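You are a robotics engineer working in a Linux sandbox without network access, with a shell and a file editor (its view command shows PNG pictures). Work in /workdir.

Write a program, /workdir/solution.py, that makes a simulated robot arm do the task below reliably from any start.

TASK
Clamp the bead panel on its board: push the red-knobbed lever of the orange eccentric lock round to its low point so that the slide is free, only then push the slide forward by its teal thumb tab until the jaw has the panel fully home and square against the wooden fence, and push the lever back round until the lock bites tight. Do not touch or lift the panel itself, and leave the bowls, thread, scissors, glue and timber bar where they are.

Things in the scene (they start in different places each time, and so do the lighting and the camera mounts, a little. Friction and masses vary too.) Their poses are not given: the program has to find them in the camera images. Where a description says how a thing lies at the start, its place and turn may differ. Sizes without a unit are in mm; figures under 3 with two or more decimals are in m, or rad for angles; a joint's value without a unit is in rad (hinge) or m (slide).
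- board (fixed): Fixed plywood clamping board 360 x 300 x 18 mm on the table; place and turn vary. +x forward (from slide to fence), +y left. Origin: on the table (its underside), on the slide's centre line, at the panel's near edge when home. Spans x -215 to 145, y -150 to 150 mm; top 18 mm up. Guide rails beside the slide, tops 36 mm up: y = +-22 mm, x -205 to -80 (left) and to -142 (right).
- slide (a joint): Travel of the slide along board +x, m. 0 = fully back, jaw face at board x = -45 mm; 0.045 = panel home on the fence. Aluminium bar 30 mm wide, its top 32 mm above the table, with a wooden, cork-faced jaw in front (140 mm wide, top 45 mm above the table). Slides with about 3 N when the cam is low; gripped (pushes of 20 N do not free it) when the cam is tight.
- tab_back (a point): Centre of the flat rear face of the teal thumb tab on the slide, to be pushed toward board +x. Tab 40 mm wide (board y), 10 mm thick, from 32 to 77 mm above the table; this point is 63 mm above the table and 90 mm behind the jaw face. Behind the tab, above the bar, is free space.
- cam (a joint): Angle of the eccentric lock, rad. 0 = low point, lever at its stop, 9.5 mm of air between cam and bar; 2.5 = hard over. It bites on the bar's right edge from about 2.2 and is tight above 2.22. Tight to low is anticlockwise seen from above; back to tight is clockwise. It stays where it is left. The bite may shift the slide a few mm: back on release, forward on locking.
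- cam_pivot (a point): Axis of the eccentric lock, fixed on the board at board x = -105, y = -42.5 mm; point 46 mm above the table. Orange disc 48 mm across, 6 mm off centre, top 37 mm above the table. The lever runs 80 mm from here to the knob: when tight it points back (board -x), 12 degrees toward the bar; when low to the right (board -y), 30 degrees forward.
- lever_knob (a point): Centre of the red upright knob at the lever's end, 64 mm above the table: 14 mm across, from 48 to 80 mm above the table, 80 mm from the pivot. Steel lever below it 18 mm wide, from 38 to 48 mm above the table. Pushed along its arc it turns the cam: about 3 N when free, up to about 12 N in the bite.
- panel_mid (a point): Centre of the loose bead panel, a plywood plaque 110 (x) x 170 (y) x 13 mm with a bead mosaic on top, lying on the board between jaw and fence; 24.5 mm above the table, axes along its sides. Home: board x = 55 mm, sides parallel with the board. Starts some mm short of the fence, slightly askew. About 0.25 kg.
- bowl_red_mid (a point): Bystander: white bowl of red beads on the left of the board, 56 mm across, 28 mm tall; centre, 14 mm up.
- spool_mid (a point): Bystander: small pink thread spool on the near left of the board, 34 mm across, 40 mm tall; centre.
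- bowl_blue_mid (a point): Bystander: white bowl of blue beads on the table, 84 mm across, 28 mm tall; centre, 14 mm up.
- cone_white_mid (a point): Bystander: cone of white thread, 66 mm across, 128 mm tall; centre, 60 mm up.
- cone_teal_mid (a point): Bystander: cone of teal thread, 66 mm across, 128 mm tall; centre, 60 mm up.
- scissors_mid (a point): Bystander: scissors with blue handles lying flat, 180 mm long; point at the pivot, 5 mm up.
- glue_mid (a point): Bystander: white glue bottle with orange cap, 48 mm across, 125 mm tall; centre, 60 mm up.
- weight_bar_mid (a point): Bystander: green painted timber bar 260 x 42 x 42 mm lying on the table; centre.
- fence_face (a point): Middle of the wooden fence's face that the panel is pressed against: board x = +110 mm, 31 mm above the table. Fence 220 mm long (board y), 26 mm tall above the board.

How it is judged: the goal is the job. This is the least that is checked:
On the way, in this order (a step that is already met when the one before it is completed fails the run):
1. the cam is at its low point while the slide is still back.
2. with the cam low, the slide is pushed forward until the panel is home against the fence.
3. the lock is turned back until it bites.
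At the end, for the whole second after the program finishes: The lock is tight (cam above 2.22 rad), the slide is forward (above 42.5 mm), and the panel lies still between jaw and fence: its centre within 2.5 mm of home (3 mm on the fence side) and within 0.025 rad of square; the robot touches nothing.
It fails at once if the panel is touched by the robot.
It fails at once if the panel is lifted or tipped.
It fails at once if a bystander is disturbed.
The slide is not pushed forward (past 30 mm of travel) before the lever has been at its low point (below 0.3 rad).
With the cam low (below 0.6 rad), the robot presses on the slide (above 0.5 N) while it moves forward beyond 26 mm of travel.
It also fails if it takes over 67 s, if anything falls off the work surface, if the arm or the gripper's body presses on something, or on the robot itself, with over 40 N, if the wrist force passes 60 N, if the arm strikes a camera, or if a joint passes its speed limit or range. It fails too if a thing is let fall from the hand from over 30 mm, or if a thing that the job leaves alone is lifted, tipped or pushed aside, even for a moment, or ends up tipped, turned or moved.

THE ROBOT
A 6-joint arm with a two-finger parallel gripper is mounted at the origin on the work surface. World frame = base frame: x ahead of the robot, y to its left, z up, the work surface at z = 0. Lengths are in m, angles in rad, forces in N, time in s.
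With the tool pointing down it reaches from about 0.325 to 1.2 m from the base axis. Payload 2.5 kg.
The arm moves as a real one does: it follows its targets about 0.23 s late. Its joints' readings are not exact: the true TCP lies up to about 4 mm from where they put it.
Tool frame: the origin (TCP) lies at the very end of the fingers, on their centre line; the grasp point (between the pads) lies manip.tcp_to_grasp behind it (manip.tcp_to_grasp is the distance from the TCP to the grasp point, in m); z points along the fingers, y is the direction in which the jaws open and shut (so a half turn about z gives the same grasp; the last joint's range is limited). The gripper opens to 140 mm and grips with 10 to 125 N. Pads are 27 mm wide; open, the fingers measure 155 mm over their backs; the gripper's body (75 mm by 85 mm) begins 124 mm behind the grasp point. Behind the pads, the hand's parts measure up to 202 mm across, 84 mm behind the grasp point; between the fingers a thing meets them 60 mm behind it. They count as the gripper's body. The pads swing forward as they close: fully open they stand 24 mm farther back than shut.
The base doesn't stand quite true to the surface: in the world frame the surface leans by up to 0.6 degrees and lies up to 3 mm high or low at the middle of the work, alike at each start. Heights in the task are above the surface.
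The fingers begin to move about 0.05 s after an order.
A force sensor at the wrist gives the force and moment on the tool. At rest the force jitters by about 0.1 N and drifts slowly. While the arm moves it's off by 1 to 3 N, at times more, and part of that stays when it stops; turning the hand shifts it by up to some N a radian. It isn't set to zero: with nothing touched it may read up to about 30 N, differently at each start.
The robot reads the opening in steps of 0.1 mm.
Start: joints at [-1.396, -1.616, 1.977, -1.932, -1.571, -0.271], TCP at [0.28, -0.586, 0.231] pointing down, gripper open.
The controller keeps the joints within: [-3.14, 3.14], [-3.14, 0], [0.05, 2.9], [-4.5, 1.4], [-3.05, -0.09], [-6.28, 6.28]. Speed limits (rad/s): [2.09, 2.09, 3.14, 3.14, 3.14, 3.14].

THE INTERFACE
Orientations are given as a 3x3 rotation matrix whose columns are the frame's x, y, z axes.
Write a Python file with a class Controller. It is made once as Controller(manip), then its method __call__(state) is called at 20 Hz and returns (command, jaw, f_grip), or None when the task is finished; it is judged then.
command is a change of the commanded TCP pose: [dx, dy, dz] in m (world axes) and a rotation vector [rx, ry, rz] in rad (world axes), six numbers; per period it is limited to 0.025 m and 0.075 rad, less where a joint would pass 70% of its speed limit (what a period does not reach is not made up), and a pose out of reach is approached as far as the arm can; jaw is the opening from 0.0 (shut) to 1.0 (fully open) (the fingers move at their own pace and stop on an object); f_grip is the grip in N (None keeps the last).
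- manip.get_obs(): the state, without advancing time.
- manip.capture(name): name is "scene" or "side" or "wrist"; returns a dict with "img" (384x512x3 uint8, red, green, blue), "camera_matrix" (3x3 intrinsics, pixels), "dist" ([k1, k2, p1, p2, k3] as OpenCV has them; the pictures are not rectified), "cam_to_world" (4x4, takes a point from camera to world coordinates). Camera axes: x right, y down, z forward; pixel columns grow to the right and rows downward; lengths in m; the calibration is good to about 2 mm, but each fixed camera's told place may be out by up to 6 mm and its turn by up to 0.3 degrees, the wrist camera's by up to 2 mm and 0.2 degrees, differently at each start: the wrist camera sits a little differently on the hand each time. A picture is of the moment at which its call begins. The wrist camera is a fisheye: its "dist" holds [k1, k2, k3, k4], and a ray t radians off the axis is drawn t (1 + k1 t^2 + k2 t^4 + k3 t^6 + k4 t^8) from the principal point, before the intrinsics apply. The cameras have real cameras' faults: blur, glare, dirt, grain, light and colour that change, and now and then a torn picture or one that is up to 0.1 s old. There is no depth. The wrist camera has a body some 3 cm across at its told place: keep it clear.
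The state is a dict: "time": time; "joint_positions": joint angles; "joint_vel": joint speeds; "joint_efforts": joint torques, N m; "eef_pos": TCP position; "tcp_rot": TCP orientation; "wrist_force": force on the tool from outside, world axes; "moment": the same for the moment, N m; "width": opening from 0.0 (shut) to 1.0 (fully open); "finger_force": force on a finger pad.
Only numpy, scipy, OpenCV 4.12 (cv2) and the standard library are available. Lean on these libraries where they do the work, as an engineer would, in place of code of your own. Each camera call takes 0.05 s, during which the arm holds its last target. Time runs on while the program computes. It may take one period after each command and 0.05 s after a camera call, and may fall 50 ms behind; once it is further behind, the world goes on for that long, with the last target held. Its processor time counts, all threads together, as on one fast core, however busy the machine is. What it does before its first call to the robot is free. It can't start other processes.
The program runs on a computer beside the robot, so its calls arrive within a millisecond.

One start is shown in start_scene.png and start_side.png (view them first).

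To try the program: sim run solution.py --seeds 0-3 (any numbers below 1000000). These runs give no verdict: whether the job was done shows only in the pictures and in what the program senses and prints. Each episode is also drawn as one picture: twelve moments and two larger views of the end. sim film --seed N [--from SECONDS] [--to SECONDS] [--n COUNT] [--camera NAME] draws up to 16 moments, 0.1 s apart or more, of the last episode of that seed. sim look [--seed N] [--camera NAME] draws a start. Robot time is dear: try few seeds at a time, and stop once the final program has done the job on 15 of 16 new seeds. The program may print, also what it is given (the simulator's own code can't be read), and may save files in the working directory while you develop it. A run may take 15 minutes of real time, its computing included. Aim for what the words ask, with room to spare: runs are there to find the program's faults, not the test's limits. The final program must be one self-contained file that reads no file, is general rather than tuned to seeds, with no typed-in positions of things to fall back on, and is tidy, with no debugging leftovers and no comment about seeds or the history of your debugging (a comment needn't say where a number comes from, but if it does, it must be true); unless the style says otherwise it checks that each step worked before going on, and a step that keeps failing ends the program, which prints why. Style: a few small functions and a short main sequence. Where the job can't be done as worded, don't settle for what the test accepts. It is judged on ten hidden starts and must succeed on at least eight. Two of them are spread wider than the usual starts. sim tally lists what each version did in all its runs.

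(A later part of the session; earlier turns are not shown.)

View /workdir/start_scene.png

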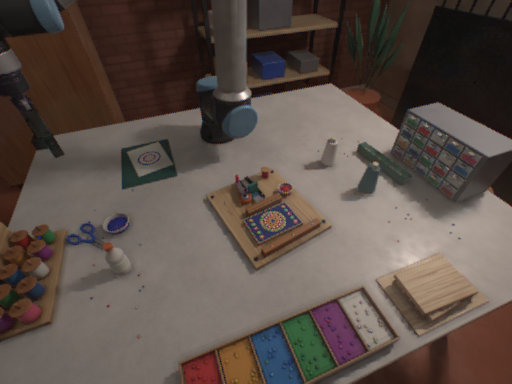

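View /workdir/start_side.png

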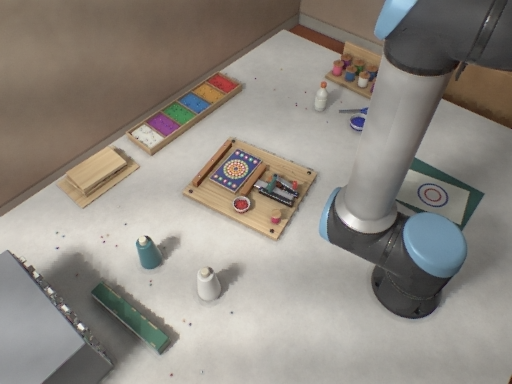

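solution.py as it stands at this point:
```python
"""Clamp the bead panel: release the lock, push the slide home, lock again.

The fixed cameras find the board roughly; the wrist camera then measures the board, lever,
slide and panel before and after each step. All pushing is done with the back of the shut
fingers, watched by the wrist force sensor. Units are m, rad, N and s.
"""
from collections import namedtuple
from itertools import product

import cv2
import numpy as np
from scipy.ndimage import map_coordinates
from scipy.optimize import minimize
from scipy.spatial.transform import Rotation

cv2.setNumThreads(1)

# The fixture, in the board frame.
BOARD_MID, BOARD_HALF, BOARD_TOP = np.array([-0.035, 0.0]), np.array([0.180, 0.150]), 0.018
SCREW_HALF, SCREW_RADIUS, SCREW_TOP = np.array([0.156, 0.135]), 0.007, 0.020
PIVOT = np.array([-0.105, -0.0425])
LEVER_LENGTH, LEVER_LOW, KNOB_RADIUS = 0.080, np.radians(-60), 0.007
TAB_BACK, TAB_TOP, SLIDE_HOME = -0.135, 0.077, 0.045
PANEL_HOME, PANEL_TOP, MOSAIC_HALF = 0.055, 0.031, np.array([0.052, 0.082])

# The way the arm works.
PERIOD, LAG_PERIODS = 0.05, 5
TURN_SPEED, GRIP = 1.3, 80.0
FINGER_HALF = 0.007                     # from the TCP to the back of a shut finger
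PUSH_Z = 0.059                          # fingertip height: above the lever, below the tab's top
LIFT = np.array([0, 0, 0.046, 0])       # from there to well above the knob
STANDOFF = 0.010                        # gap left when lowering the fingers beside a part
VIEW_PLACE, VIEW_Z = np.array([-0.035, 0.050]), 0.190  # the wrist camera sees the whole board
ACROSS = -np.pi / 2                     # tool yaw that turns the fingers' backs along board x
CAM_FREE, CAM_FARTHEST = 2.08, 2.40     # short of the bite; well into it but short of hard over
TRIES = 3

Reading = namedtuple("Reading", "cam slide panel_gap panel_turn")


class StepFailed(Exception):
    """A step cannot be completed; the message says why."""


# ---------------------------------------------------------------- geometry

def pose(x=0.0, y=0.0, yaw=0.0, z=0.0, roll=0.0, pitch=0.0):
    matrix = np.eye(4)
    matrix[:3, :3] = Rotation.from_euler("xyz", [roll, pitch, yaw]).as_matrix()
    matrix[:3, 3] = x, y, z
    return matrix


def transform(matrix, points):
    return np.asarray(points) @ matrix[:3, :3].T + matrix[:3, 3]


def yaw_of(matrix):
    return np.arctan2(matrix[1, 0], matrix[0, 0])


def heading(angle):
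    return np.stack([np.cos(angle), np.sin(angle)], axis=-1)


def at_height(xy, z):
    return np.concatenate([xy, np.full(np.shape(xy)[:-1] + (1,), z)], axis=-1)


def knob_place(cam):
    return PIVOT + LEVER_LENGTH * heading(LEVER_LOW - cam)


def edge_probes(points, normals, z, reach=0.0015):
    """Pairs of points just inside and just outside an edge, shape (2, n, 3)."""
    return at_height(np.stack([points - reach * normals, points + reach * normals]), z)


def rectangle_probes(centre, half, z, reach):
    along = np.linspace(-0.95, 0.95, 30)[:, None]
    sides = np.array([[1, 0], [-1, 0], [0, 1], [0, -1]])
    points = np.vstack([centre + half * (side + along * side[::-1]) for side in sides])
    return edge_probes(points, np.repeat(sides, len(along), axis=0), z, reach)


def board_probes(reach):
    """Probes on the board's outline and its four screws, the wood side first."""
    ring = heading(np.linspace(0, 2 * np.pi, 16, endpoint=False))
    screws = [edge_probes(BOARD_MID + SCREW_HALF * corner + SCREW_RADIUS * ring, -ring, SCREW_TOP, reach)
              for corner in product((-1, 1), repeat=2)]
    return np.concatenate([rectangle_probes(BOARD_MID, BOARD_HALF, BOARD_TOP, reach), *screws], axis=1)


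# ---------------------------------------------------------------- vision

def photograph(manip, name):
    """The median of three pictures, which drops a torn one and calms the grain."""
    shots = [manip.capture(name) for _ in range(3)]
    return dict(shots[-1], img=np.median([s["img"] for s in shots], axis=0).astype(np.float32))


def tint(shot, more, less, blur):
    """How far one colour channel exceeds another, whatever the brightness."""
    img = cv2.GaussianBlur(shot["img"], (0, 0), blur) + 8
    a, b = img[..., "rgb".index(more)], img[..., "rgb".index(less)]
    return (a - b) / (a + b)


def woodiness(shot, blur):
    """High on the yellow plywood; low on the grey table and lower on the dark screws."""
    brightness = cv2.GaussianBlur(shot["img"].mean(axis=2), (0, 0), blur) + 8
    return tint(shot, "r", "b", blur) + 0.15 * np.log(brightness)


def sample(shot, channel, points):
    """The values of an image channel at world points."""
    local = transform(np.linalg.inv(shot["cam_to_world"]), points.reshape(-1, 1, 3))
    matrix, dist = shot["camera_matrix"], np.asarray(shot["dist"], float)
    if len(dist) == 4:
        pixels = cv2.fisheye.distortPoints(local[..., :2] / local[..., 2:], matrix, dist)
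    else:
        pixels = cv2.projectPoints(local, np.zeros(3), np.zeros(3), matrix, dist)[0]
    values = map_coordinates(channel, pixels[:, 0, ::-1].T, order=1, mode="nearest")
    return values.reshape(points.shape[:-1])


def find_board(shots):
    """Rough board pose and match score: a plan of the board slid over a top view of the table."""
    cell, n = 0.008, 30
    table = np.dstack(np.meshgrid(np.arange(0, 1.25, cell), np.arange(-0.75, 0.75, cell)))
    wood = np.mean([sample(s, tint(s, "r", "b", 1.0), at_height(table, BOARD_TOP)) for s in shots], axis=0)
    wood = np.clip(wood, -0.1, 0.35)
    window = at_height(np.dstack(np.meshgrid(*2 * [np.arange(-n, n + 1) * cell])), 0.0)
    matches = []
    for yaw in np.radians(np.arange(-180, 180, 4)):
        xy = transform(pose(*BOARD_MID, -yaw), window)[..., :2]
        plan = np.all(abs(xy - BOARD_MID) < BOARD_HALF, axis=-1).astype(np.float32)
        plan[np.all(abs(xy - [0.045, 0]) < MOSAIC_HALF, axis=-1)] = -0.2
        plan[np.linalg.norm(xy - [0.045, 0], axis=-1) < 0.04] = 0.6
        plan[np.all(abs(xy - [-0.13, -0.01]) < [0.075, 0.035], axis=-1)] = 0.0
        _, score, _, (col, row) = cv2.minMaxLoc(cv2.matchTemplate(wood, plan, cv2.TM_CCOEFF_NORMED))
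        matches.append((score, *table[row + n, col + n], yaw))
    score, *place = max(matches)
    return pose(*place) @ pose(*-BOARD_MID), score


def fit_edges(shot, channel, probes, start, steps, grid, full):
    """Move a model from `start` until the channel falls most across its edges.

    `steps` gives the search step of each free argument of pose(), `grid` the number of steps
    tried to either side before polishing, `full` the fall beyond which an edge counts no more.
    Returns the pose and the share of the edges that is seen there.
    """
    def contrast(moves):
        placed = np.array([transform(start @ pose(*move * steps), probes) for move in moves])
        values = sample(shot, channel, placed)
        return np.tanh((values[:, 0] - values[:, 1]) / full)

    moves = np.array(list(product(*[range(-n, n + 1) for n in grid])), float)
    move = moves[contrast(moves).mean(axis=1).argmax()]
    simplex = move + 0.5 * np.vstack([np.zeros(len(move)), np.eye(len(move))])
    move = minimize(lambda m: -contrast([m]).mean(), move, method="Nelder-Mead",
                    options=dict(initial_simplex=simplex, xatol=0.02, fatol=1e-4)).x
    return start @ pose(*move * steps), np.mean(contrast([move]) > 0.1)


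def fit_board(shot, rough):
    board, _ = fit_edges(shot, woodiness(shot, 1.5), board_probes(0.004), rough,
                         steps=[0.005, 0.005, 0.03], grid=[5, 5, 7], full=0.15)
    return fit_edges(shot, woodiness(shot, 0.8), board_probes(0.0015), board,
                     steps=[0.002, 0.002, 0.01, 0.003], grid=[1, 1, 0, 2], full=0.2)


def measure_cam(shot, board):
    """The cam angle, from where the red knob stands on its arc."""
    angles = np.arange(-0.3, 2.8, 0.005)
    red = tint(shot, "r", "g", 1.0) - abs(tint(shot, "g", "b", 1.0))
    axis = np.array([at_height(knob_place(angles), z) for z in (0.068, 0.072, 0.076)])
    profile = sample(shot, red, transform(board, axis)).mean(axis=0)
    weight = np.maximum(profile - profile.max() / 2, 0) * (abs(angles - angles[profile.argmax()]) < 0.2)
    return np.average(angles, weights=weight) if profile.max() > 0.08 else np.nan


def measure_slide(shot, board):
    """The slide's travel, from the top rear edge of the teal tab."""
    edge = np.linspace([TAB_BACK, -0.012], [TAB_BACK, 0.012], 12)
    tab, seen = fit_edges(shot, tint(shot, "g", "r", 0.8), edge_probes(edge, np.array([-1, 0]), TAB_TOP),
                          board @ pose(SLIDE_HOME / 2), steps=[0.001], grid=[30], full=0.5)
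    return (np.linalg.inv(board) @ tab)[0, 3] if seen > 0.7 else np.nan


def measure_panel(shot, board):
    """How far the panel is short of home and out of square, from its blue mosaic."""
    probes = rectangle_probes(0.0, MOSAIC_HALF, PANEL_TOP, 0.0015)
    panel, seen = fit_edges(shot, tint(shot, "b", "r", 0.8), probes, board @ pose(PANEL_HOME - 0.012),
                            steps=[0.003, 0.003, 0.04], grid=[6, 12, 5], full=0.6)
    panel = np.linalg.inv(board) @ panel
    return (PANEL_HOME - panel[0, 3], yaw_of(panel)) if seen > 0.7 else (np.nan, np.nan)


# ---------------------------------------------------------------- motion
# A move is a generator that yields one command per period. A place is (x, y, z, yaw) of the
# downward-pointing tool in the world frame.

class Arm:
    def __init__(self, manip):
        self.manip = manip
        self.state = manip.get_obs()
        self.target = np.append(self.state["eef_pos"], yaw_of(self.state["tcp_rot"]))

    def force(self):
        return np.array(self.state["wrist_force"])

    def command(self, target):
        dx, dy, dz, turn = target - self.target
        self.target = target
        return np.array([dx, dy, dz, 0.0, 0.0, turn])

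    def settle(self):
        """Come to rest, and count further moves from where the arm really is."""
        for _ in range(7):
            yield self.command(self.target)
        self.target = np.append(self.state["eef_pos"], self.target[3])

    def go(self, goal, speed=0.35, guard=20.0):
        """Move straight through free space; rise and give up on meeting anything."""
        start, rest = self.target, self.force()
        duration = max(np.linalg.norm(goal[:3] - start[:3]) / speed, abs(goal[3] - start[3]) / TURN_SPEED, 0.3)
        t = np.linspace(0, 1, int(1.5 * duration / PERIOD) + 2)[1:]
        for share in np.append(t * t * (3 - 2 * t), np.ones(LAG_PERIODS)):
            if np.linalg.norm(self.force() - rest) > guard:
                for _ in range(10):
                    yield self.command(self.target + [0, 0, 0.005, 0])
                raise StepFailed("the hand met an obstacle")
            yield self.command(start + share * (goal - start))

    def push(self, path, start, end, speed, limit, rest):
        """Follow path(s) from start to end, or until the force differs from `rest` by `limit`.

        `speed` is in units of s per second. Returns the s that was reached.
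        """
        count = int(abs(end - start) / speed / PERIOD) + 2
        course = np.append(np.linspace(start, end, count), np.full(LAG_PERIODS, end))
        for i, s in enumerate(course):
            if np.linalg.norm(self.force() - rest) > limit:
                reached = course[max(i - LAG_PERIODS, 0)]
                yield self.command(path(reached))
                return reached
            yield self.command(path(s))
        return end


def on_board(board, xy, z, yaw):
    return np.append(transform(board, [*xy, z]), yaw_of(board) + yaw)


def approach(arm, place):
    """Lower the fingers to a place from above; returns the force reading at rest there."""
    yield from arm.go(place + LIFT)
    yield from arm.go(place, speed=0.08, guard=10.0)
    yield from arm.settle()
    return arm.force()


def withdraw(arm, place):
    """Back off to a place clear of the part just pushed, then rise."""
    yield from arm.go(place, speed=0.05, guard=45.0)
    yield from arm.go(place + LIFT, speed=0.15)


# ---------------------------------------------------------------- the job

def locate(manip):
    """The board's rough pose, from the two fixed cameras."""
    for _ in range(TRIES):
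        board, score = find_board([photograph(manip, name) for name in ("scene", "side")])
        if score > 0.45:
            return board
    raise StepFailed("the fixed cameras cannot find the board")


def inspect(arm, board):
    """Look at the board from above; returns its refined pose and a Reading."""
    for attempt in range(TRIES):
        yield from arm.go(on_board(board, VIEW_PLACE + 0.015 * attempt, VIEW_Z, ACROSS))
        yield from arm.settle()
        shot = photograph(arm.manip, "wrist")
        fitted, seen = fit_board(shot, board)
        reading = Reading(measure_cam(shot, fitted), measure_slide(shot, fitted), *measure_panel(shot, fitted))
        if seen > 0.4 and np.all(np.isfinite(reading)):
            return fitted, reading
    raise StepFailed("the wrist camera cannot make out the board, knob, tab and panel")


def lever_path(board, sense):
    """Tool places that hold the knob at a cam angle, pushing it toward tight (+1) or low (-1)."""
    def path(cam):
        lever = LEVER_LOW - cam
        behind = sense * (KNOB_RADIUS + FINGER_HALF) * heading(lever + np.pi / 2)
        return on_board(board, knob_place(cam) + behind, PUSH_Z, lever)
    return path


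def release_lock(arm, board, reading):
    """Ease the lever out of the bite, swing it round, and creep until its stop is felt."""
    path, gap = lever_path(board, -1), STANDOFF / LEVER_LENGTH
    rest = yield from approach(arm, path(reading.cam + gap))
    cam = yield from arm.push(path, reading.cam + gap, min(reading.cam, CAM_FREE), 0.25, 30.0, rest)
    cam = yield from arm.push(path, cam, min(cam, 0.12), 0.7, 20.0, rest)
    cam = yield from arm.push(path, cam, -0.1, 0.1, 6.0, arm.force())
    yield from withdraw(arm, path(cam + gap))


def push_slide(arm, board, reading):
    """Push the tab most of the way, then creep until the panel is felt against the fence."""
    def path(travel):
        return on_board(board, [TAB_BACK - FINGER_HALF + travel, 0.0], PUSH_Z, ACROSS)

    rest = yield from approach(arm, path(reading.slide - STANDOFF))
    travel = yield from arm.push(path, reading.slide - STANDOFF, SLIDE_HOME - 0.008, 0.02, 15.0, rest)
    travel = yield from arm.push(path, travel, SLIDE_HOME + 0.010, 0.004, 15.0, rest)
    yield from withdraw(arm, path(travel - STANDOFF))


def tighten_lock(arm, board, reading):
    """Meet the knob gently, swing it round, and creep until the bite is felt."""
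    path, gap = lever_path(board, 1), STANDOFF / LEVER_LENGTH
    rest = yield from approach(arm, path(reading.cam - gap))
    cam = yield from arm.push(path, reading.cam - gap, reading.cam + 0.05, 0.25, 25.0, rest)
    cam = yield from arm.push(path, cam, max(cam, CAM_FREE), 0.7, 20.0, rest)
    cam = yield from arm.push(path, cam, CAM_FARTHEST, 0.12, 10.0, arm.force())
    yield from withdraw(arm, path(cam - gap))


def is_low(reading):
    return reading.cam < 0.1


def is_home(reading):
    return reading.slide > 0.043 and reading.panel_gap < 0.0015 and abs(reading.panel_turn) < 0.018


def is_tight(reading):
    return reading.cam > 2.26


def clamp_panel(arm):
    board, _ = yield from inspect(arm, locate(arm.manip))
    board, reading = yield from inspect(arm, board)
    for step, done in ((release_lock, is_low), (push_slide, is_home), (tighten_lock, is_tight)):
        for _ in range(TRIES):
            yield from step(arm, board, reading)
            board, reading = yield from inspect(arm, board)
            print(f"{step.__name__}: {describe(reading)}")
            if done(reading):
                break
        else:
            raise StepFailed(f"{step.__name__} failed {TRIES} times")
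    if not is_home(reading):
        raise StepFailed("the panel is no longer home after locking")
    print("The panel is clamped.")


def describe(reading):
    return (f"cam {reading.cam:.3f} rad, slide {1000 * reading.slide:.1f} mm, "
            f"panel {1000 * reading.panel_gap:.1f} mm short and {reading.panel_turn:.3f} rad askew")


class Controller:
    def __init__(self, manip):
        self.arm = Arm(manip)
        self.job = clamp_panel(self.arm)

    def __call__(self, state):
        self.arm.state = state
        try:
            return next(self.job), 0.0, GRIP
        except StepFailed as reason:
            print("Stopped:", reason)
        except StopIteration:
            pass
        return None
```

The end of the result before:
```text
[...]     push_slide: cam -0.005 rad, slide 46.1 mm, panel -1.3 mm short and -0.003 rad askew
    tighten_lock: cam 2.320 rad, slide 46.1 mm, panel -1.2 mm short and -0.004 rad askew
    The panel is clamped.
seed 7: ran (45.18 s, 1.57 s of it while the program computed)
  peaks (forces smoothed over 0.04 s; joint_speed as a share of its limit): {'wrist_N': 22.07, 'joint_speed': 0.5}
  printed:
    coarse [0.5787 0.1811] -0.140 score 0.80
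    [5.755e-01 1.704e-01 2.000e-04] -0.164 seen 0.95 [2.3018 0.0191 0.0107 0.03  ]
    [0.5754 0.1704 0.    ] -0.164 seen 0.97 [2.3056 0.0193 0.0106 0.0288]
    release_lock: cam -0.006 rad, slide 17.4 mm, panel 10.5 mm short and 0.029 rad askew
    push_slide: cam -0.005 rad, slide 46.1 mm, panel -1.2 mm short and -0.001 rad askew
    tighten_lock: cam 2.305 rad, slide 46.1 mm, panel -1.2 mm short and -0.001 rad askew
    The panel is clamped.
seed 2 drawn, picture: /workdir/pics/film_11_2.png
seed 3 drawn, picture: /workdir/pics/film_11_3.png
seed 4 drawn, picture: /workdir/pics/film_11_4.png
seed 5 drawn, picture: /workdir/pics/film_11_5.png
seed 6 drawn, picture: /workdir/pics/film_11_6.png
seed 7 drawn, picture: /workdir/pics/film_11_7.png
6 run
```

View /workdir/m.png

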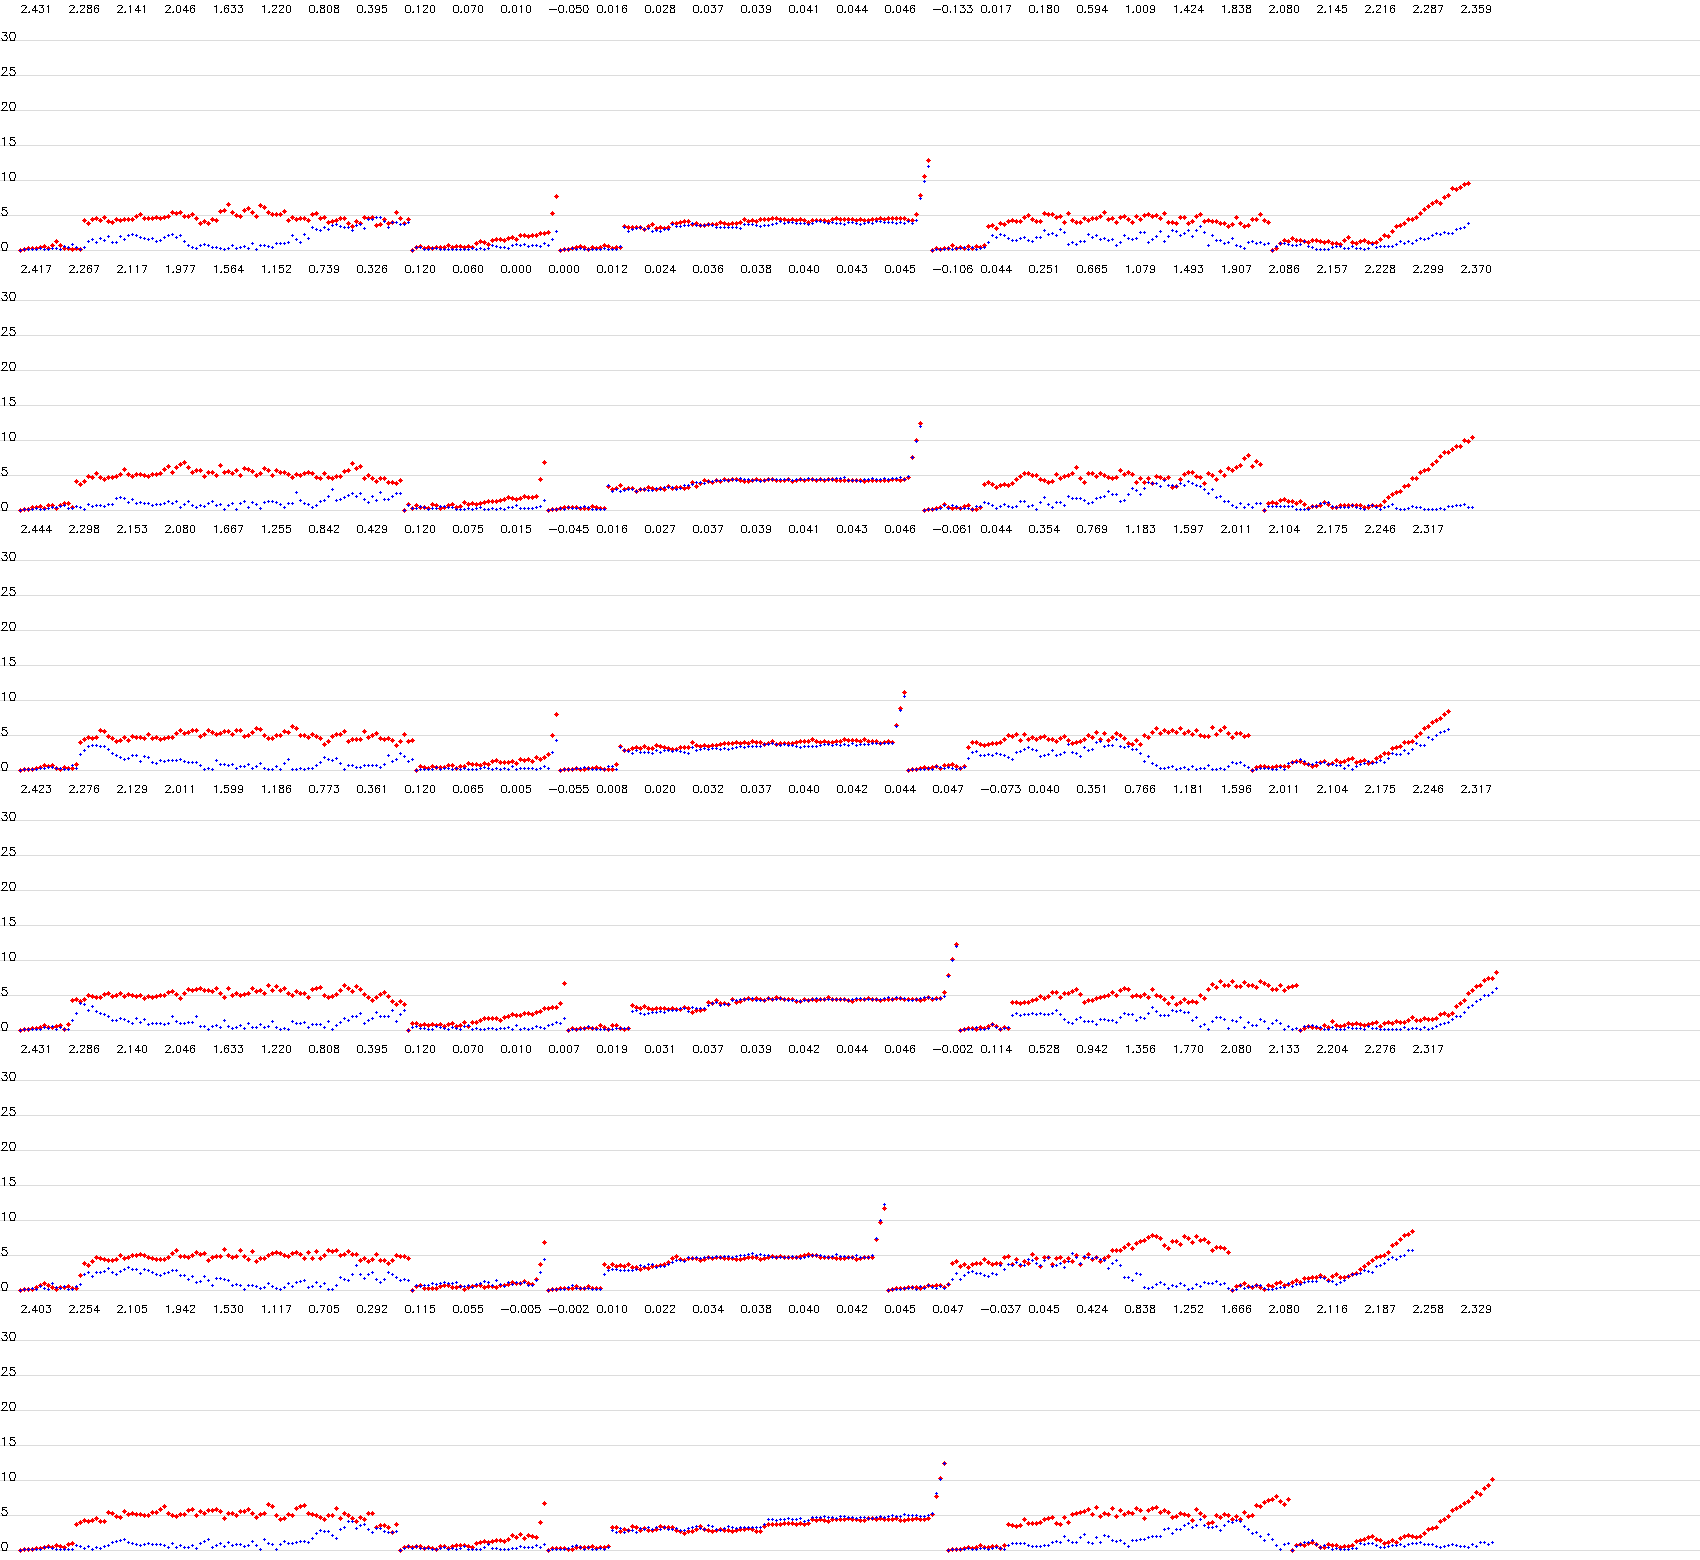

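```bash
cd /workdir; cat > t4.py <<'E'
from solution import *
import solution,glob,pickle,os
np.set_printoptions(precision=4,suppress=True)
for k,f in enumerate(sorted(glob.glob('d/r_*'),key=os.path.getmtime)):
  D=pickle.load(open(f,'rb'))
  c,b0=D['shots'][-1]; b,s=fit_board(c,b0)
  # tilt-free vs full fit; and the fence face seen directly in the plane of the panel's top
  b6,_=fit_edges(c,woodiness(c,.8),board_probes(.0015),b,[.002,.002,.01,.003,.02,.02],[0]*6,.2)
  print('tilt',Rotation.from_matrix(b6[:3,:3]).as_euler('xyz')[:2],np.array([measure_slide(c,b),measure_slide(c,b6),measure_panel(c,b)[0],measure_panel(c,b6)[0]]),end=' | ')
  rec=[]; om=cv2.matchTemplate
  def mt(*a):
      r=om(*a); rec.append(r); return r
  cv2.matchTemplate=mt; bb,sc=find_board(D['coarse'][0]); cv2.matchTemplate=om
  R=np.array(rec); i,j,l=np.unravel_index(R.argmax(),R.shape)
  A=R.copy(); A[max(i-5,0):i+6,max(j-6,0):j+7,max(l-6,0):l+7]=0
  B=R.copy(); B[:,max(j-20,0):j+21,max(l-20,0):l+21]=0
  print('%.2f next %.2f elsewhere %.2f'%(sc,A.max(),B.max()),[ '%.2f/%.0fmm'%(r[1],1000*np.linalg.norm(r[0][:2,3]-b[:2,3])) for r in [find_board([x]) for x in D['coarse'][0]]])
E
python3 t4.py
```

View /workdir/pics/film_11_5.png

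```text
tilt [-0.0014  0.0047] [ 0.0457  0.045  -0.0011 -0.0007] | 0.83 next 0.52 elsewhere 0.44 ['0.76/18mm', '0.83/6mm']
tilt [-0.0002  0.0009] [ 0.0455  0.0454 -0.0015 -0.0014] | 0.76 next 0.61 elsewhere 0.42 ['0.71/15mm', '0.73/21mm']
tilt [0.0044 0.0092] [ 0.0461  0.045  -0.0014 -0.0008] | 0.80 next 0.57 elsewhere 0.43 ['0.73/17mm', '0.83/25mm']
tilt [0.0035 0.0087] [ 0.0459  0.0449 -0.001  -0.0004] | 0.83 next 0.56 elsewhere 0.47 ['0.79/6mm', '0.81/12mm']
tilt [0.0035 0.003 ] [ 0.0461  0.0458 -0.0011 -0.0009] | 0.83 next 0.55 elsewhere 0.47 ['0.78/14mm', '0.83/4mm']
tilt [-0.0007 -0.0038] [ 0.0459  0.0464 -0.0019 -0.0021] | 0.80 next 0.52 elsewhere 0.49 ['0.76/10mm', '0.79/11mm']
tilt [0.0004 0.0121] [ 0.0461  0.0447 -0.0012 -0.0005] | 0.80 next 0.53 elsewhere 0.51 ['0.71/23mm', '0.82/12mm']
tilt [0.0082 0.002 ] [ 0.0461  0.046  -0.0012 -0.0012] | 0.84 next 0.56 elsewhere 0.47 ['0.78/8mm', '0.80/15mm']
```

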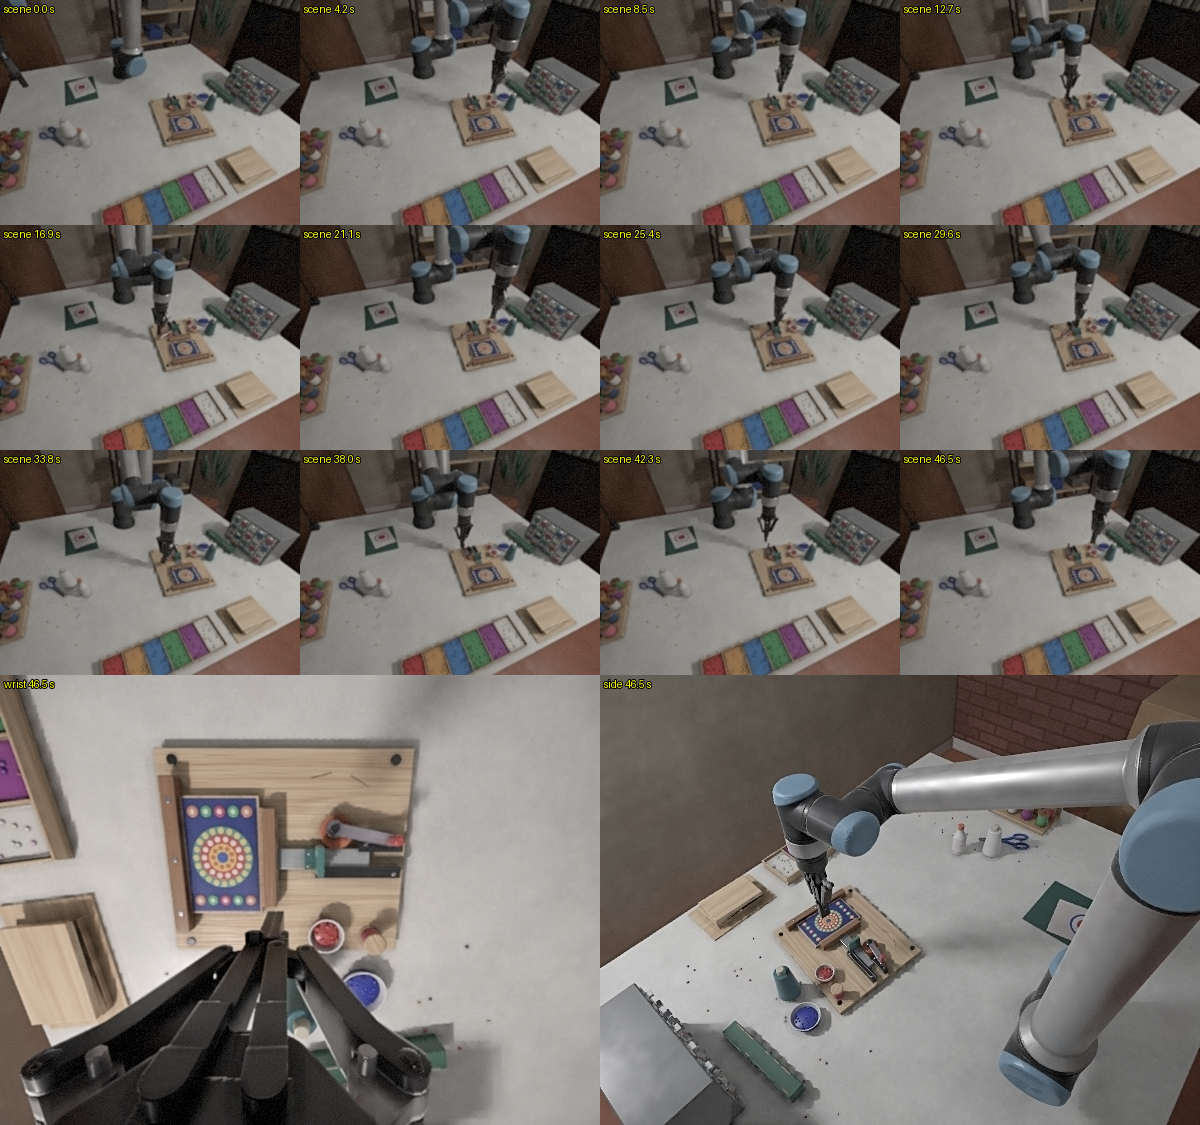

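```bash
cd /workdir; sed -i 's/score > 0.45/score > 0.55/' solution.py
python3 - <<'E'
s=open('solution.py').read()
s=s.replace('''< MOSAIC_HALF, axis=-1)] = -0.2
''','''< MOSAIC_HALF, axis=-1)] = -0.2  # blue mosaic
''').replace('''< 0.04] = 0.6
''','''< 0.04] = 0.6  # its yellow and red rosette
''').replace('''axis=-1)] = 0.0
''','''axis=-1)] = 0.0  # slide and lock
''').replace('''def fit_board(shot, rough):
''','''def fit_board(shot, rough):
    """The board's pose in a wrist picture: a wide, blurred search, then a sharp one with height."""
''')
open('solution.py','w').write(s)
E
sim run solution.py --seeds 1000-1007 | grep -v drawn; cat solution.py | sed -n 1,185p
```

```text
seed 1000: ran (45.83 s, 1.58 s of it while the program computed)
  peaks (forces smoothed over 0.04 s; joint_speed as a share of its limit): {'wrist_N': 23.03, 'joint_speed': 0.5}
  printed:
    release_lock: cam -0.005 rad, slide 9.4 mm, panel 9.0 mm short and 0.022 rad askew
    push_slide: cam -0.004 rad, slide 46.1 mm, panel -1.4 mm short and -0.003 rad askew
    tighten_lock: cam 2.306 rad, slide 46.1 mm, panel -1.3 mm short and -0.005 rad askew
    The panel is clamped.
seed 1001: ran (44.68 s, 1.38 s of it while the program computed)
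  peaks (forces smoothed over 0.04 s; joint_speed as a share of its limit): {'wrist_N': 19.38, 'joint_speed': 0.45}
  printed:
    release_lock: cam -0.007 rad, slide 10.3 mm, panel 12.2 mm short and -0.037 rad askew
    push_slide: cam -0.006 rad, slide 46.0 mm, panel -1.6 mm short and -0.001 rad askew
    tighten_lock: cam 2.295 rad, slide 45.8 mm, panel -1.4 mm short and -0.002 rad askew
    The panel is clamped.
seed 1002: ran (45.13 s, 1.38 s of it while the program computed)
  peaks (forces smoothed over 0.04 s; joint_speed as a share of its limit): {'wrist_N': 21.83, 'joint_speed': 0.51}
  printed:
    release_lock: cam -0.003 rad, slide 7.2 mm, panel 10.3 mm short and -0.034 rad askew
    push_slide: cam -0.000 rad, slide 46.0 mm, panel -1.6 mm short and -0.002 rad askew
    tighten_lock: cam 2.328 rad, slide 46.0 mm, panel -1.5 mm short and -0.004 rad askew
    The panel is clamped.
seed 1003: ran (44.53 s, 1.48 s of it while the program computed)
  peaks (forces smoothed over 0.04 s; joint_speed as a share of its limit): {'wrist_N': 22.19, 'joint_speed': 0.48}
  printed:
    release_lock: cam -0.006 rad, slide 12.5 mm, panel 7.5 mm short and 0.008 rad askew
    push_slide: cam -0.005 rad, slide 46.0 mm, panel -1.3 mm short and -0.004 rad askew
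    tighten_lock: cam 2.323 rad, slide 46.0 mm, panel -1.2 mm short and -0.004 rad askew
    The panel is clamped.
seed 1004: ran (44.88 s, 1.62 s of it while the program computed)
  peaks (forces smoothed over 0.04 s; joint_speed as a share of its limit): {'wrist_N': 22.29, 'joint_speed': 0.49}
  printed:
    release_lock: cam 0.002 rad, slide 15.3 mm, panel 8.3 mm short and 0.004 rad askew
    push_slide: cam -0.003 rad, slide 46.0 mm, panel -1.8 mm short and -0.001 rad askew
    tighten_lock: cam 2.309 rad, slide 46.0 mm, panel -1.7 mm short and -0.002 rad askew
    The panel is clamped.
seed 1005: ran (45.45 s, 1.75 s of it while the program computed)
  peaks (forces smoothed over 0.04 s; joint_speed as a share of its limit): {'wrist_N': 20.02, 'joint_speed': 0.49}
  printed:
    release_lock: cam -0.004 rad, slide 15.3 mm, panel 7.0 mm short and -0.001 rad askew
    push_slide: cam -0.005 rad, slide 46.2 mm, panel -1.1 mm short and -0.000 rad askew
    tighten_lock: cam 2.312 rad, slide 46.0 mm, panel -1.0 mm short and -0.000 rad askew
    The panel is clamped.
seed 1006: ran (44.66 s, 1.41 s of it while the program computed)
  peaks (forces smoothed over 0.04 s; joint_speed as a share of its limit): {'wrist_N': 21.29, 'joint_speed': 0.52}
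  printed:
    release_lock: cam 0.009 rad, slide 11.2 mm, panel 7.1 mm short and -0.014 rad askew
    push_slide: cam 0.011 rad, slide 46.1 mm, panel -1.4 mm short and -0.000 rad askew
    tighten_lock: cam 2.309 rad, slide 46.1 mm, panel -1.2 mm short and -0.002 rad askew
    The panel is clamped.
seed 1007: ran (45.16 s, 1.51 s of it while the program computed)
  peaks (forces smoothed over 0.04 s; joint_speed as a share of its limit): {'wrist_N': 20.39, 'joint_speed': 0.5}
  printed:
    release_lock: cam -0.001 rad, slide 13.5 mm, panel 8.8 mm short and -0.029 rad askew
    push_slide: cam -0.002 rad, slide 46.1 mm, panel -1.2 mm short and -0.001 rad askew
    tighten_lock: cam 2.293 rad, slide 46.1 mm, panel -1.1 mm short and -0.001 rad askew
    The panel is clamped.
8 run
"""Clamp the bead panel: release the lock, push the slide home, lock again.

The fixed cameras find the board roughly; the wrist camera then measures the board, lever,
slide and panel before and after each step. All pushing is done with the back of the shut
fingers, watched by the wrist force sensor. Units are m, rad, N and s.
"""
from collections import namedtuple
from itertools import product

import cv2
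import numpy as np
from scipy.ndimage import map_coordinates
from scipy.optimize import minimize
from scipy.spatial.transform import Rotation

cv2.setNumThreads(1)

# The fixture, in the board frame.
BOARD_MID, BOARD_HALF, BOARD_TOP = np.array([-0.035, 0.0]), np.array([0.180, 0.150]), 0.018
SCREW_HALF, SCREW_RADIUS, SCREW_TOP = np.array([0.156, 0.135]), 0.007, 0.020
PIVOT = np.array([-0.105, -0.0425])
LEVER_LENGTH, LEVER_LOW, KNOB_RADIUS = 0.080, np.radians(-60), 0.007
TAB_BACK, TAB_TOP, SLIDE_HOME = -0.135, 0.077, 0.045
PANEL_HOME, PANEL_TOP, MOSAIC_HALF = 0.055, 0.031, np.array([0.052, 0.082])

# The way the arm works.
PERIOD, LAG_PERIODS = 0.05, 5
TURN_SPEED, GRIP = 1.3, 80.0
FINGER_HALF = 0.007                     # from the TCP to the back of a shut finger
PUSH_Z = 0.059                          # fingertip height: above the lever, below the tab's top
LIFT = np.array([0, 0, 0.046, 0])       # from there to well above the knob
STANDOFF = 0.010                        # gap left when lowering the fingers beside a part
VIEW_PLACE, VIEW_Z = np.array([-0.035, 0.050]), 0.190  # the wrist camera sees the whole board
ACROSS = -np.pi / 2                     # tool yaw that turns the fingers' backs along board x
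CAM_FREE, CAM_FARTHEST = 2.08, 2.40     # short of the bite; well into it but short of hard over
TRIES = 3

Reading = namedtuple("Reading", "cam slide panel_gap panel_turn")


class StepFailed(Exception):
    """A step cannot be completed; the message says why."""


# ---------------------------------------------------------------- geometry

def pose(x=0.0, y=0.0, yaw=0.0, z=0.0, roll=0.0, pitch=0.0):
    matrix = np.eye(4)
    matrix[:3, :3] = Rotation.from_euler("xyz", [roll, pitch, yaw]).as_matrix()
    matrix[:3, 3] = x, y, z
    return matrix


def transform(matrix, points):
    return np.asarray(points) @ matrix[:3, :3].T + matrix[:3, 3]


def yaw_of(matrix):
    return np.arctan2(matrix[1, 0], matrix[0, 0])


def heading(angle):
    return np.stack([np.cos(angle), np.sin(angle)], axis=-1)


def at_height(xy, z):
    return np.concatenate([xy, np.full(np.shape(xy)[:-1] + (1,), z)], axis=-1)


def knob_place(cam):
    return PIVOT + LEVER_LENGTH * heading(LEVER_LOW - cam)


def edge_probes(points, normals, z, reach=0.0015):
    """Pairs of points just inside and just outside an edge, shape (2, n, 3)."""
    return at_height(np.stack([points - reach * normals, points + reach * normals]), z)


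def rectangle_probes(centre, half, z, reach):
    along = np.linspace(-0.95, 0.95, 30)[:, None]
    sides = np.array([[1, 0], [-1, 0], [0, 1], [0, -1]])
    points = np.vstack([centre + half * (side + along * side[::-1]) for side in sides])
    return edge_probes(points, np.repeat(sides, len(along), axis=0), z, reach)


def board_probes(reach):
    """Probes on the board's outline and its four screws, the wood side first."""
    ring = heading(np.linspace(0, 2 * np.pi, 16, endpoint=False))
    screws = [edge_probes(BOARD_MID + SCREW_HALF * corner + SCREW_RADIUS * ring, -ring, SCREW_TOP, reach)
              for corner in product((-1, 1), repeat=2)]
    return np.concatenate([rectangle_probes(BOARD_MID, BOARD_HALF, BOARD_TOP, reach), *screws], axis=1)


# ---------------------------------------------------------------- vision

def photograph(manip, name):
    """The median of three pictures, which drops a torn one and calms the grain."""
    shots = [manip.capture(name) for _ in range(3)]
    return dict(shots[-1], img=np.median([s["img"] for s in shots], axis=0).astype(np.float32))


def tint(shot, more, less, blur):
    """How far one colour channel exceeds another, whatever the brightness."""
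    img = cv2.GaussianBlur(shot["img"], (0, 0), blur) + 8
    a, b = img[..., "rgb".index(more)], img[..., "rgb".index(less)]
    return (a - b) / (a + b)


def woodiness(shot, blur):
    """High on the yellow plywood; low on the grey table and lower on the dark screws."""
    brightness = cv2.GaussianBlur(shot["img"].mean(axis=2), (0, 0), blur) + 8
    return tint(shot, "r", "b", blur) + 0.15 * np.log(brightness)


def sample(shot, channel, points):
    """The values of an image channel at world points."""
    local = transform(np.linalg.inv(shot["cam_to_world"]), points.reshape(-1, 1, 3))
    matrix, dist = shot["camera_matrix"], np.asarray(shot["dist"], float)
    if len(dist) == 4:
        pixels = cv2.fisheye.distortPoints(local[..., :2] / local[..., 2:], matrix, dist)
    else:
        pixels = cv2.projectPoints(local, np.zeros(3), np.zeros(3), matrix, dist)[0]
    values = map_coordinates(channel, pixels[:, 0, ::-1].T, order=1, mode="nearest")
    return values.reshape(points.shape[:-1])


def find_board(shots):
    """Rough board pose and match score: a plan of the board slid over a top view of the table."""
    cell, n = 0.008, 30
    table = np.dstack(np.meshgrid(np.arange(0, 1.25, cell), np.arange(-0.75, 0.75, cell)))
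    wood = np.mean([sample(s, tint(s, "r", "b", 1.0), at_height(table, BOARD_TOP)) for s in shots], axis=0)
    wood = np.clip(wood, -0.1, 0.35)
    window = at_height(np.dstack(np.meshgrid(*2 * [np.arange(-n, n + 1) * cell])), 0.0)
    matches = []
    for yaw in np.radians(np.arange(-180, 180, 4)):
        xy = transform(pose(*BOARD_MID, -yaw), window)[..., :2]
        plan = np.all(abs(xy - BOARD_MID) < BOARD_HALF, axis=-1).astype(np.float32)
        plan[np.all(abs(xy - [0.045, 0]) < MOSAIC_HALF, axis=-1)] = -0.2  # blue mosaic
        plan[np.linalg.norm(xy - [0.045, 0], axis=-1) < 0.04] = 0.6  # its yellow and red rosette
        plan[np.all(abs(xy - [-0.13, -0.01]) < [0.075, 0.035], axis=-1)] = 0.0  # slide and lock
        _, score, _, (col, row) = cv2.minMaxLoc(cv2.matchTemplate(wood, plan, cv2.TM_CCOEFF_NORMED))
        matches.append((score, *table[row + n, col + n], yaw))
    score, *place = max(matches)
    return pose(*place) @ pose(*-BOARD_MID), score


def fit_edges(shot, channel, probes, start, steps, grid, full):
    """Move a model from `start` until the channel falls most across its edges.

    `steps` gives the search step of each free argument of pose(), `grid` the number of steps
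    tried to either side before polishing, `full` the fall beyond which an edge counts no more.
    Returns the pose and the share of the edges that is seen there.
    """
    def contrast(moves):
        placed = np.array([transform(start @ pose(*move * steps), probes) for move in moves])
        values = sample(shot, channel, placed)
        return np.tanh((values[:, 0] - values[:, 1]) / full)

    moves = np.array(list(product(*[range(-n, n + 1) for n in grid])), float)
    move = moves[contrast(moves).mean(axis=1).argmax()]
    simplex = move + 0.5 * np.vstack([np.zeros(len(move)), np.eye(len(move))])
    move = minimize(lambda m: -contrast([m]).mean(), move, method="Nelder-Mead",
                    options=dict(initial_simplex=simplex, xatol=0.02, fatol=1e-4)).x
    return start @ pose(*move * steps), np.mean(contrast([move]) > 0.1)


def fit_board(shot, rough):
    """The board's pose in a wrist picture: a wide, blurred search, then a sharp one with height."""
    board, _ = fit_edges(shot, woodiness(shot, 1.5), board_probes(0.004), rough,
                         steps=[0.005, 0.005, 0.03], grid=[5, 5, 7], full=0.15)
    return fit_edges(shot, woodiness(shot, 0.8), board_probes(0.0015), board,
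                     steps=[0.002, 0.002, 0.01, 0.003], grid=[1, 1, 0, 2], full=0.2)


def measure_cam(shot, board):
    """The cam angle, from where the red knob stands on its arc."""
    angles = np.arange(-0.3, 2.8, 0.005)
    red = tint(shot, "r", "g", 1.0) - abs(tint(shot, "g", "b", 1.0))
    axis = np.array([at_height(knob_place(angles), z) for z in (0.068, 0.072, 0.076)])
    profile = sample(shot, red, transform(board, axis)).mean(axis=0)
    weight = np.maximum(profile - profile.max() / 2, 0) * (abs(angles - angles[profile.argmax()]) < 0.2)
    return np.average(angles, weights=weight) if profile.max() > 0.08 else np.nan


def measure_slide(shot, board):
```

```bash
cd /workdir; sim run solution.py --seeds 1008-1015 | grep -v drawn; sim tally; python3 -c "
import cv2,glob,numpy as np
im=[cv2.resize(cv2.imread(glob.glob(f'pics/film_*_{s}.png')[0])[675:,:600],(450,338),interpolation=cv2.INTER_AREA) for s in range(1000,1016)]
cv2.imwrite('m.png',np.vstack([np.hstack(im[i:i+4]) for i in range(0,16,4)]))"
```

View /workdir/m.png

```text
seed 1008: ran (45.32 s, 1.57 s of it while the program computed)
  peaks (forces smoothed over 0.04 s; joint_speed as a share of its limit): {'wrist_N': 21.75, 'joint_speed': 0.48}
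  printed:
    release_lock: cam -0.005 rad, slide 12.2 mm, panel 16.5 mm short and -0.085 rad askew
    push_slide: cam -0.005 rad, slide 45.9 mm, panel -1.5 mm short and -0.003 rad askew
    tighten_lock: cam 2.354 rad, slide 45.8 mm, panel -1.4 mm short and -0.003 rad askew
    The panel is clamped.
seed 1009: ran (44.59 s, 1.39 s of it while the program computed)
  peaks (forces smoothed over 0.04 s; joint_speed as a share of its limit): {'wrist_N': 23.41, 'joint_speed': 0.5}
  printed:
    release_lock: cam -0.005 rad, slide 15.3 mm, panel 7.0 mm short and -0.001 rad askew
    push_slide: cam -0.005 rad, slide 46.2 mm, panel -1.2 mm short and -0.003 rad askew
    tighten_lock: cam 2.351 rad, slide 46.1 mm, panel -1.1 mm short and -0.003 rad askew
    The panel is clamped.
seed 1010: ran (45.88 s, 1.57 s of it while the program computed)
  peaks (forces smoothed over 0.04 s; joint_speed as a share of its limit): {'wrist_N': 21.54, 'joint_speed': 0.49}
  printed:
    release_lock: cam -0.011 rad, slide 15.4 mm, panel 6.5 mm short and 0.005 rad askew
    push_slide: cam -0.011 rad, slide 46.0 mm, panel -1.7 mm short and -0.003 rad askew
    tighten_lock: cam 2.323 rad, slide 46.0 mm, panel -1.6 mm short and -0.004 rad askew
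    The panel is clamped.
seed 1011: ran (45.4 s, 1.35 s of it while the program computed)
  peaks (forces smoothed over 0.04 s; joint_speed as a share of its limit): {'wrist_N': 22.08, 'joint_speed': 0.5}
  printed:
    release_lock: cam -0.008 rad, slide 11.1 mm, panel 11.8 mm short and 0.040 rad askew
    push_slide: cam -0.007 rad, slide 46.2 mm, panel -2.1 mm short and -0.001 rad askew
    tighten_lock: cam 2.304 rad, slide 46.2 mm, panel -2.0 mm short and -0.002 rad askew
    The panel is clamped.
seed 1012: ran (45.33 s, 1.58 s of it while the program computed)
  peaks (forces smoothed over 0.04 s; joint_speed as a share of its limit): {'wrist_N': 19.56, 'joint_speed': 0.49}
  printed:
    release_lock: cam -0.008 rad, slide 11.3 mm, panel 9.2 mm short and -0.034 rad askew
    push_slide: cam -0.009 rad, slide 46.1 mm, panel -1.2 mm short and -0.003 rad askew
    tighten_lock: cam 2.347 rad, slide 46.2 mm, panel -1.2 mm short and -0.003 rad askew
    The panel is clamped.
seed 1013: ran (44.02 s, 1.32 s of it while the program computed)
  peaks (forces smoothed over 0.04 s; joint_speed as a share of its limit): {'wrist_N': 20.45, 'joint_speed': 0.48}
  printed:
    release_lock: cam -0.006 rad, slide 17.7 mm, panel 7.5 mm short and 0.005 rad askew
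    push_slide: cam -0.009 rad, slide 46.1 mm, panel -1.4 mm short and -0.007 rad askew
    tighten_lock: cam 2.355 rad, slide 46.1 mm, panel -1.2 mm short and -0.004 rad askew
    The panel is clamped.
seed 1014: ran (44.76 s, 1.51 s of it while the program computed)
  peaks (forces smoothed over 0.04 s; joint_speed as a share of its limit): {'wrist_N': 19.81, 'joint_speed': 0.46}
  printed:
    release_lock: cam -0.005 rad, slide 12.2 mm, panel 9.1 mm short and 0.013 rad askew
    push_slide: cam -0.004 rad, slide 46.0 mm, panel -1.4 mm short and -0.002 rad askew
    tighten_lock: cam 2.313 rad, slide 45.9 mm, panel -1.3 mm short and -0.003 rad askew
    The panel is clamped.
seed 1015: ran (45.37 s, 1.57 s of it while the program computed)
  peaks (forces smoothed over 0.04 s; joint_speed as a share of its limit): {'wrist_N': 21.63, 'joint_speed': 0.5}
  printed:
    release_lock: cam -0.006 rad, slide 14.3 mm, panel 12.9 mm short and 0.017 rad askew
    push_slide: cam -0.005 rad, slide 46.1 mm, panel -1.1 mm short and -0.001 rad askew
    tighten_lock: cam 2.306 rad, slide 46.2 mm, panel -1.1 mm short and -0.003 rad askew
    The panel is clamped.
8 run
version 1, c0.py: 1 runs, on seeds 0; peak wrist force 0 N, highest fall 0 mm, largest shift of a thing to be left alone 0 mm
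version 2, c1.py: 2 runs, on seeds 0-1; peak wrist force 2 N, highest fall 0 mm, largest shift of a thing to be left alone 0 mm
version 3, dev.py: 2 runs, on seeds 0-1; peak wrist force 29 N, highest fall 0 mm, largest shift of a thing to be left alone 0 mm
version 4, dev.py: 6 runs, on seeds 2-7; peak wrist force 22 N, highest fall 0 mm, largest shift of a thing to be left alone 0 mm
version 5, solution.py as it stands: 16 runs, on seeds 1000-1015; peak wrist force 23 N, highest fall 0 mm, largest shift of a thing to be left alone 0 mm
```

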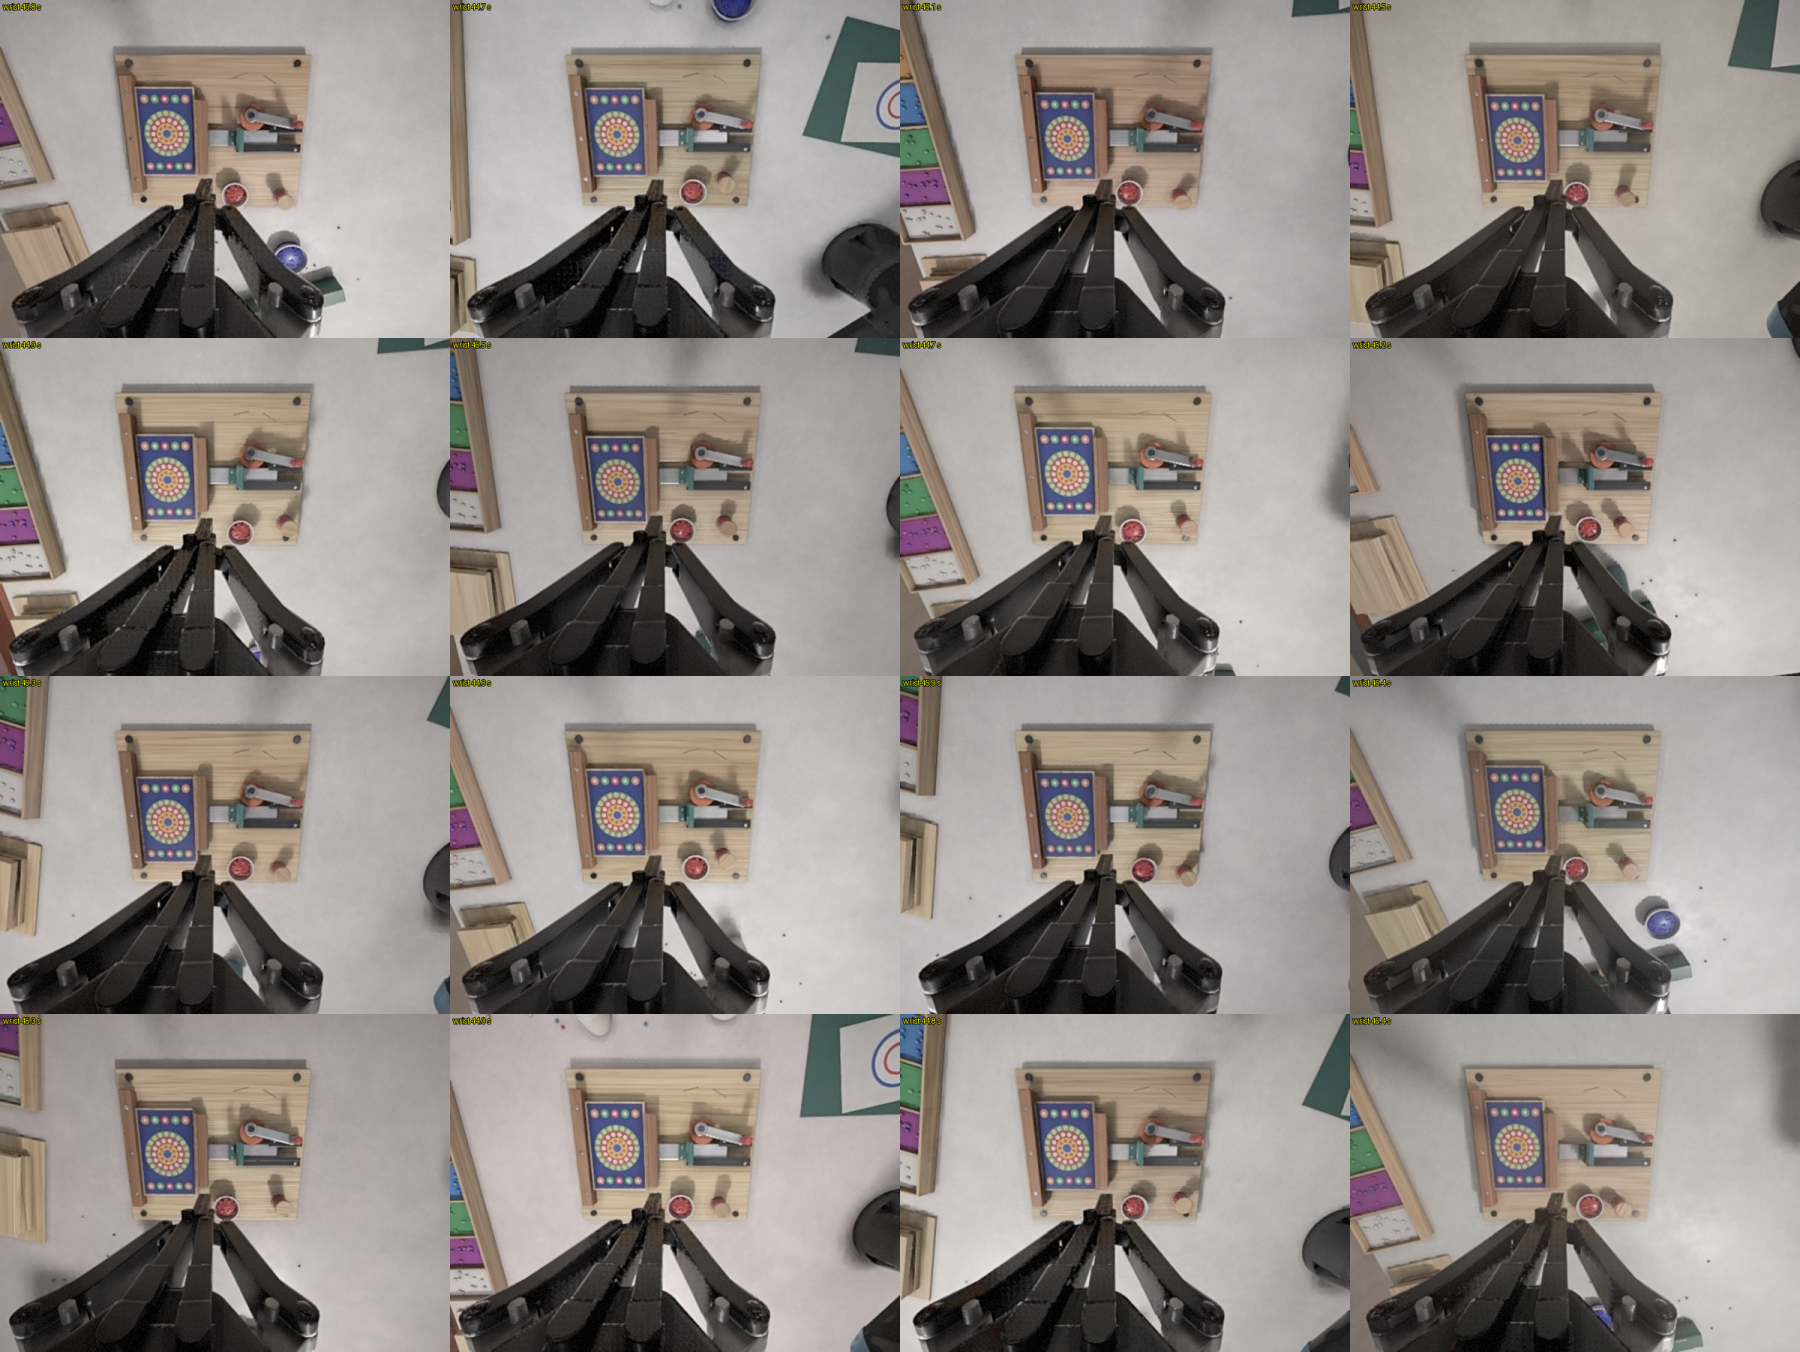

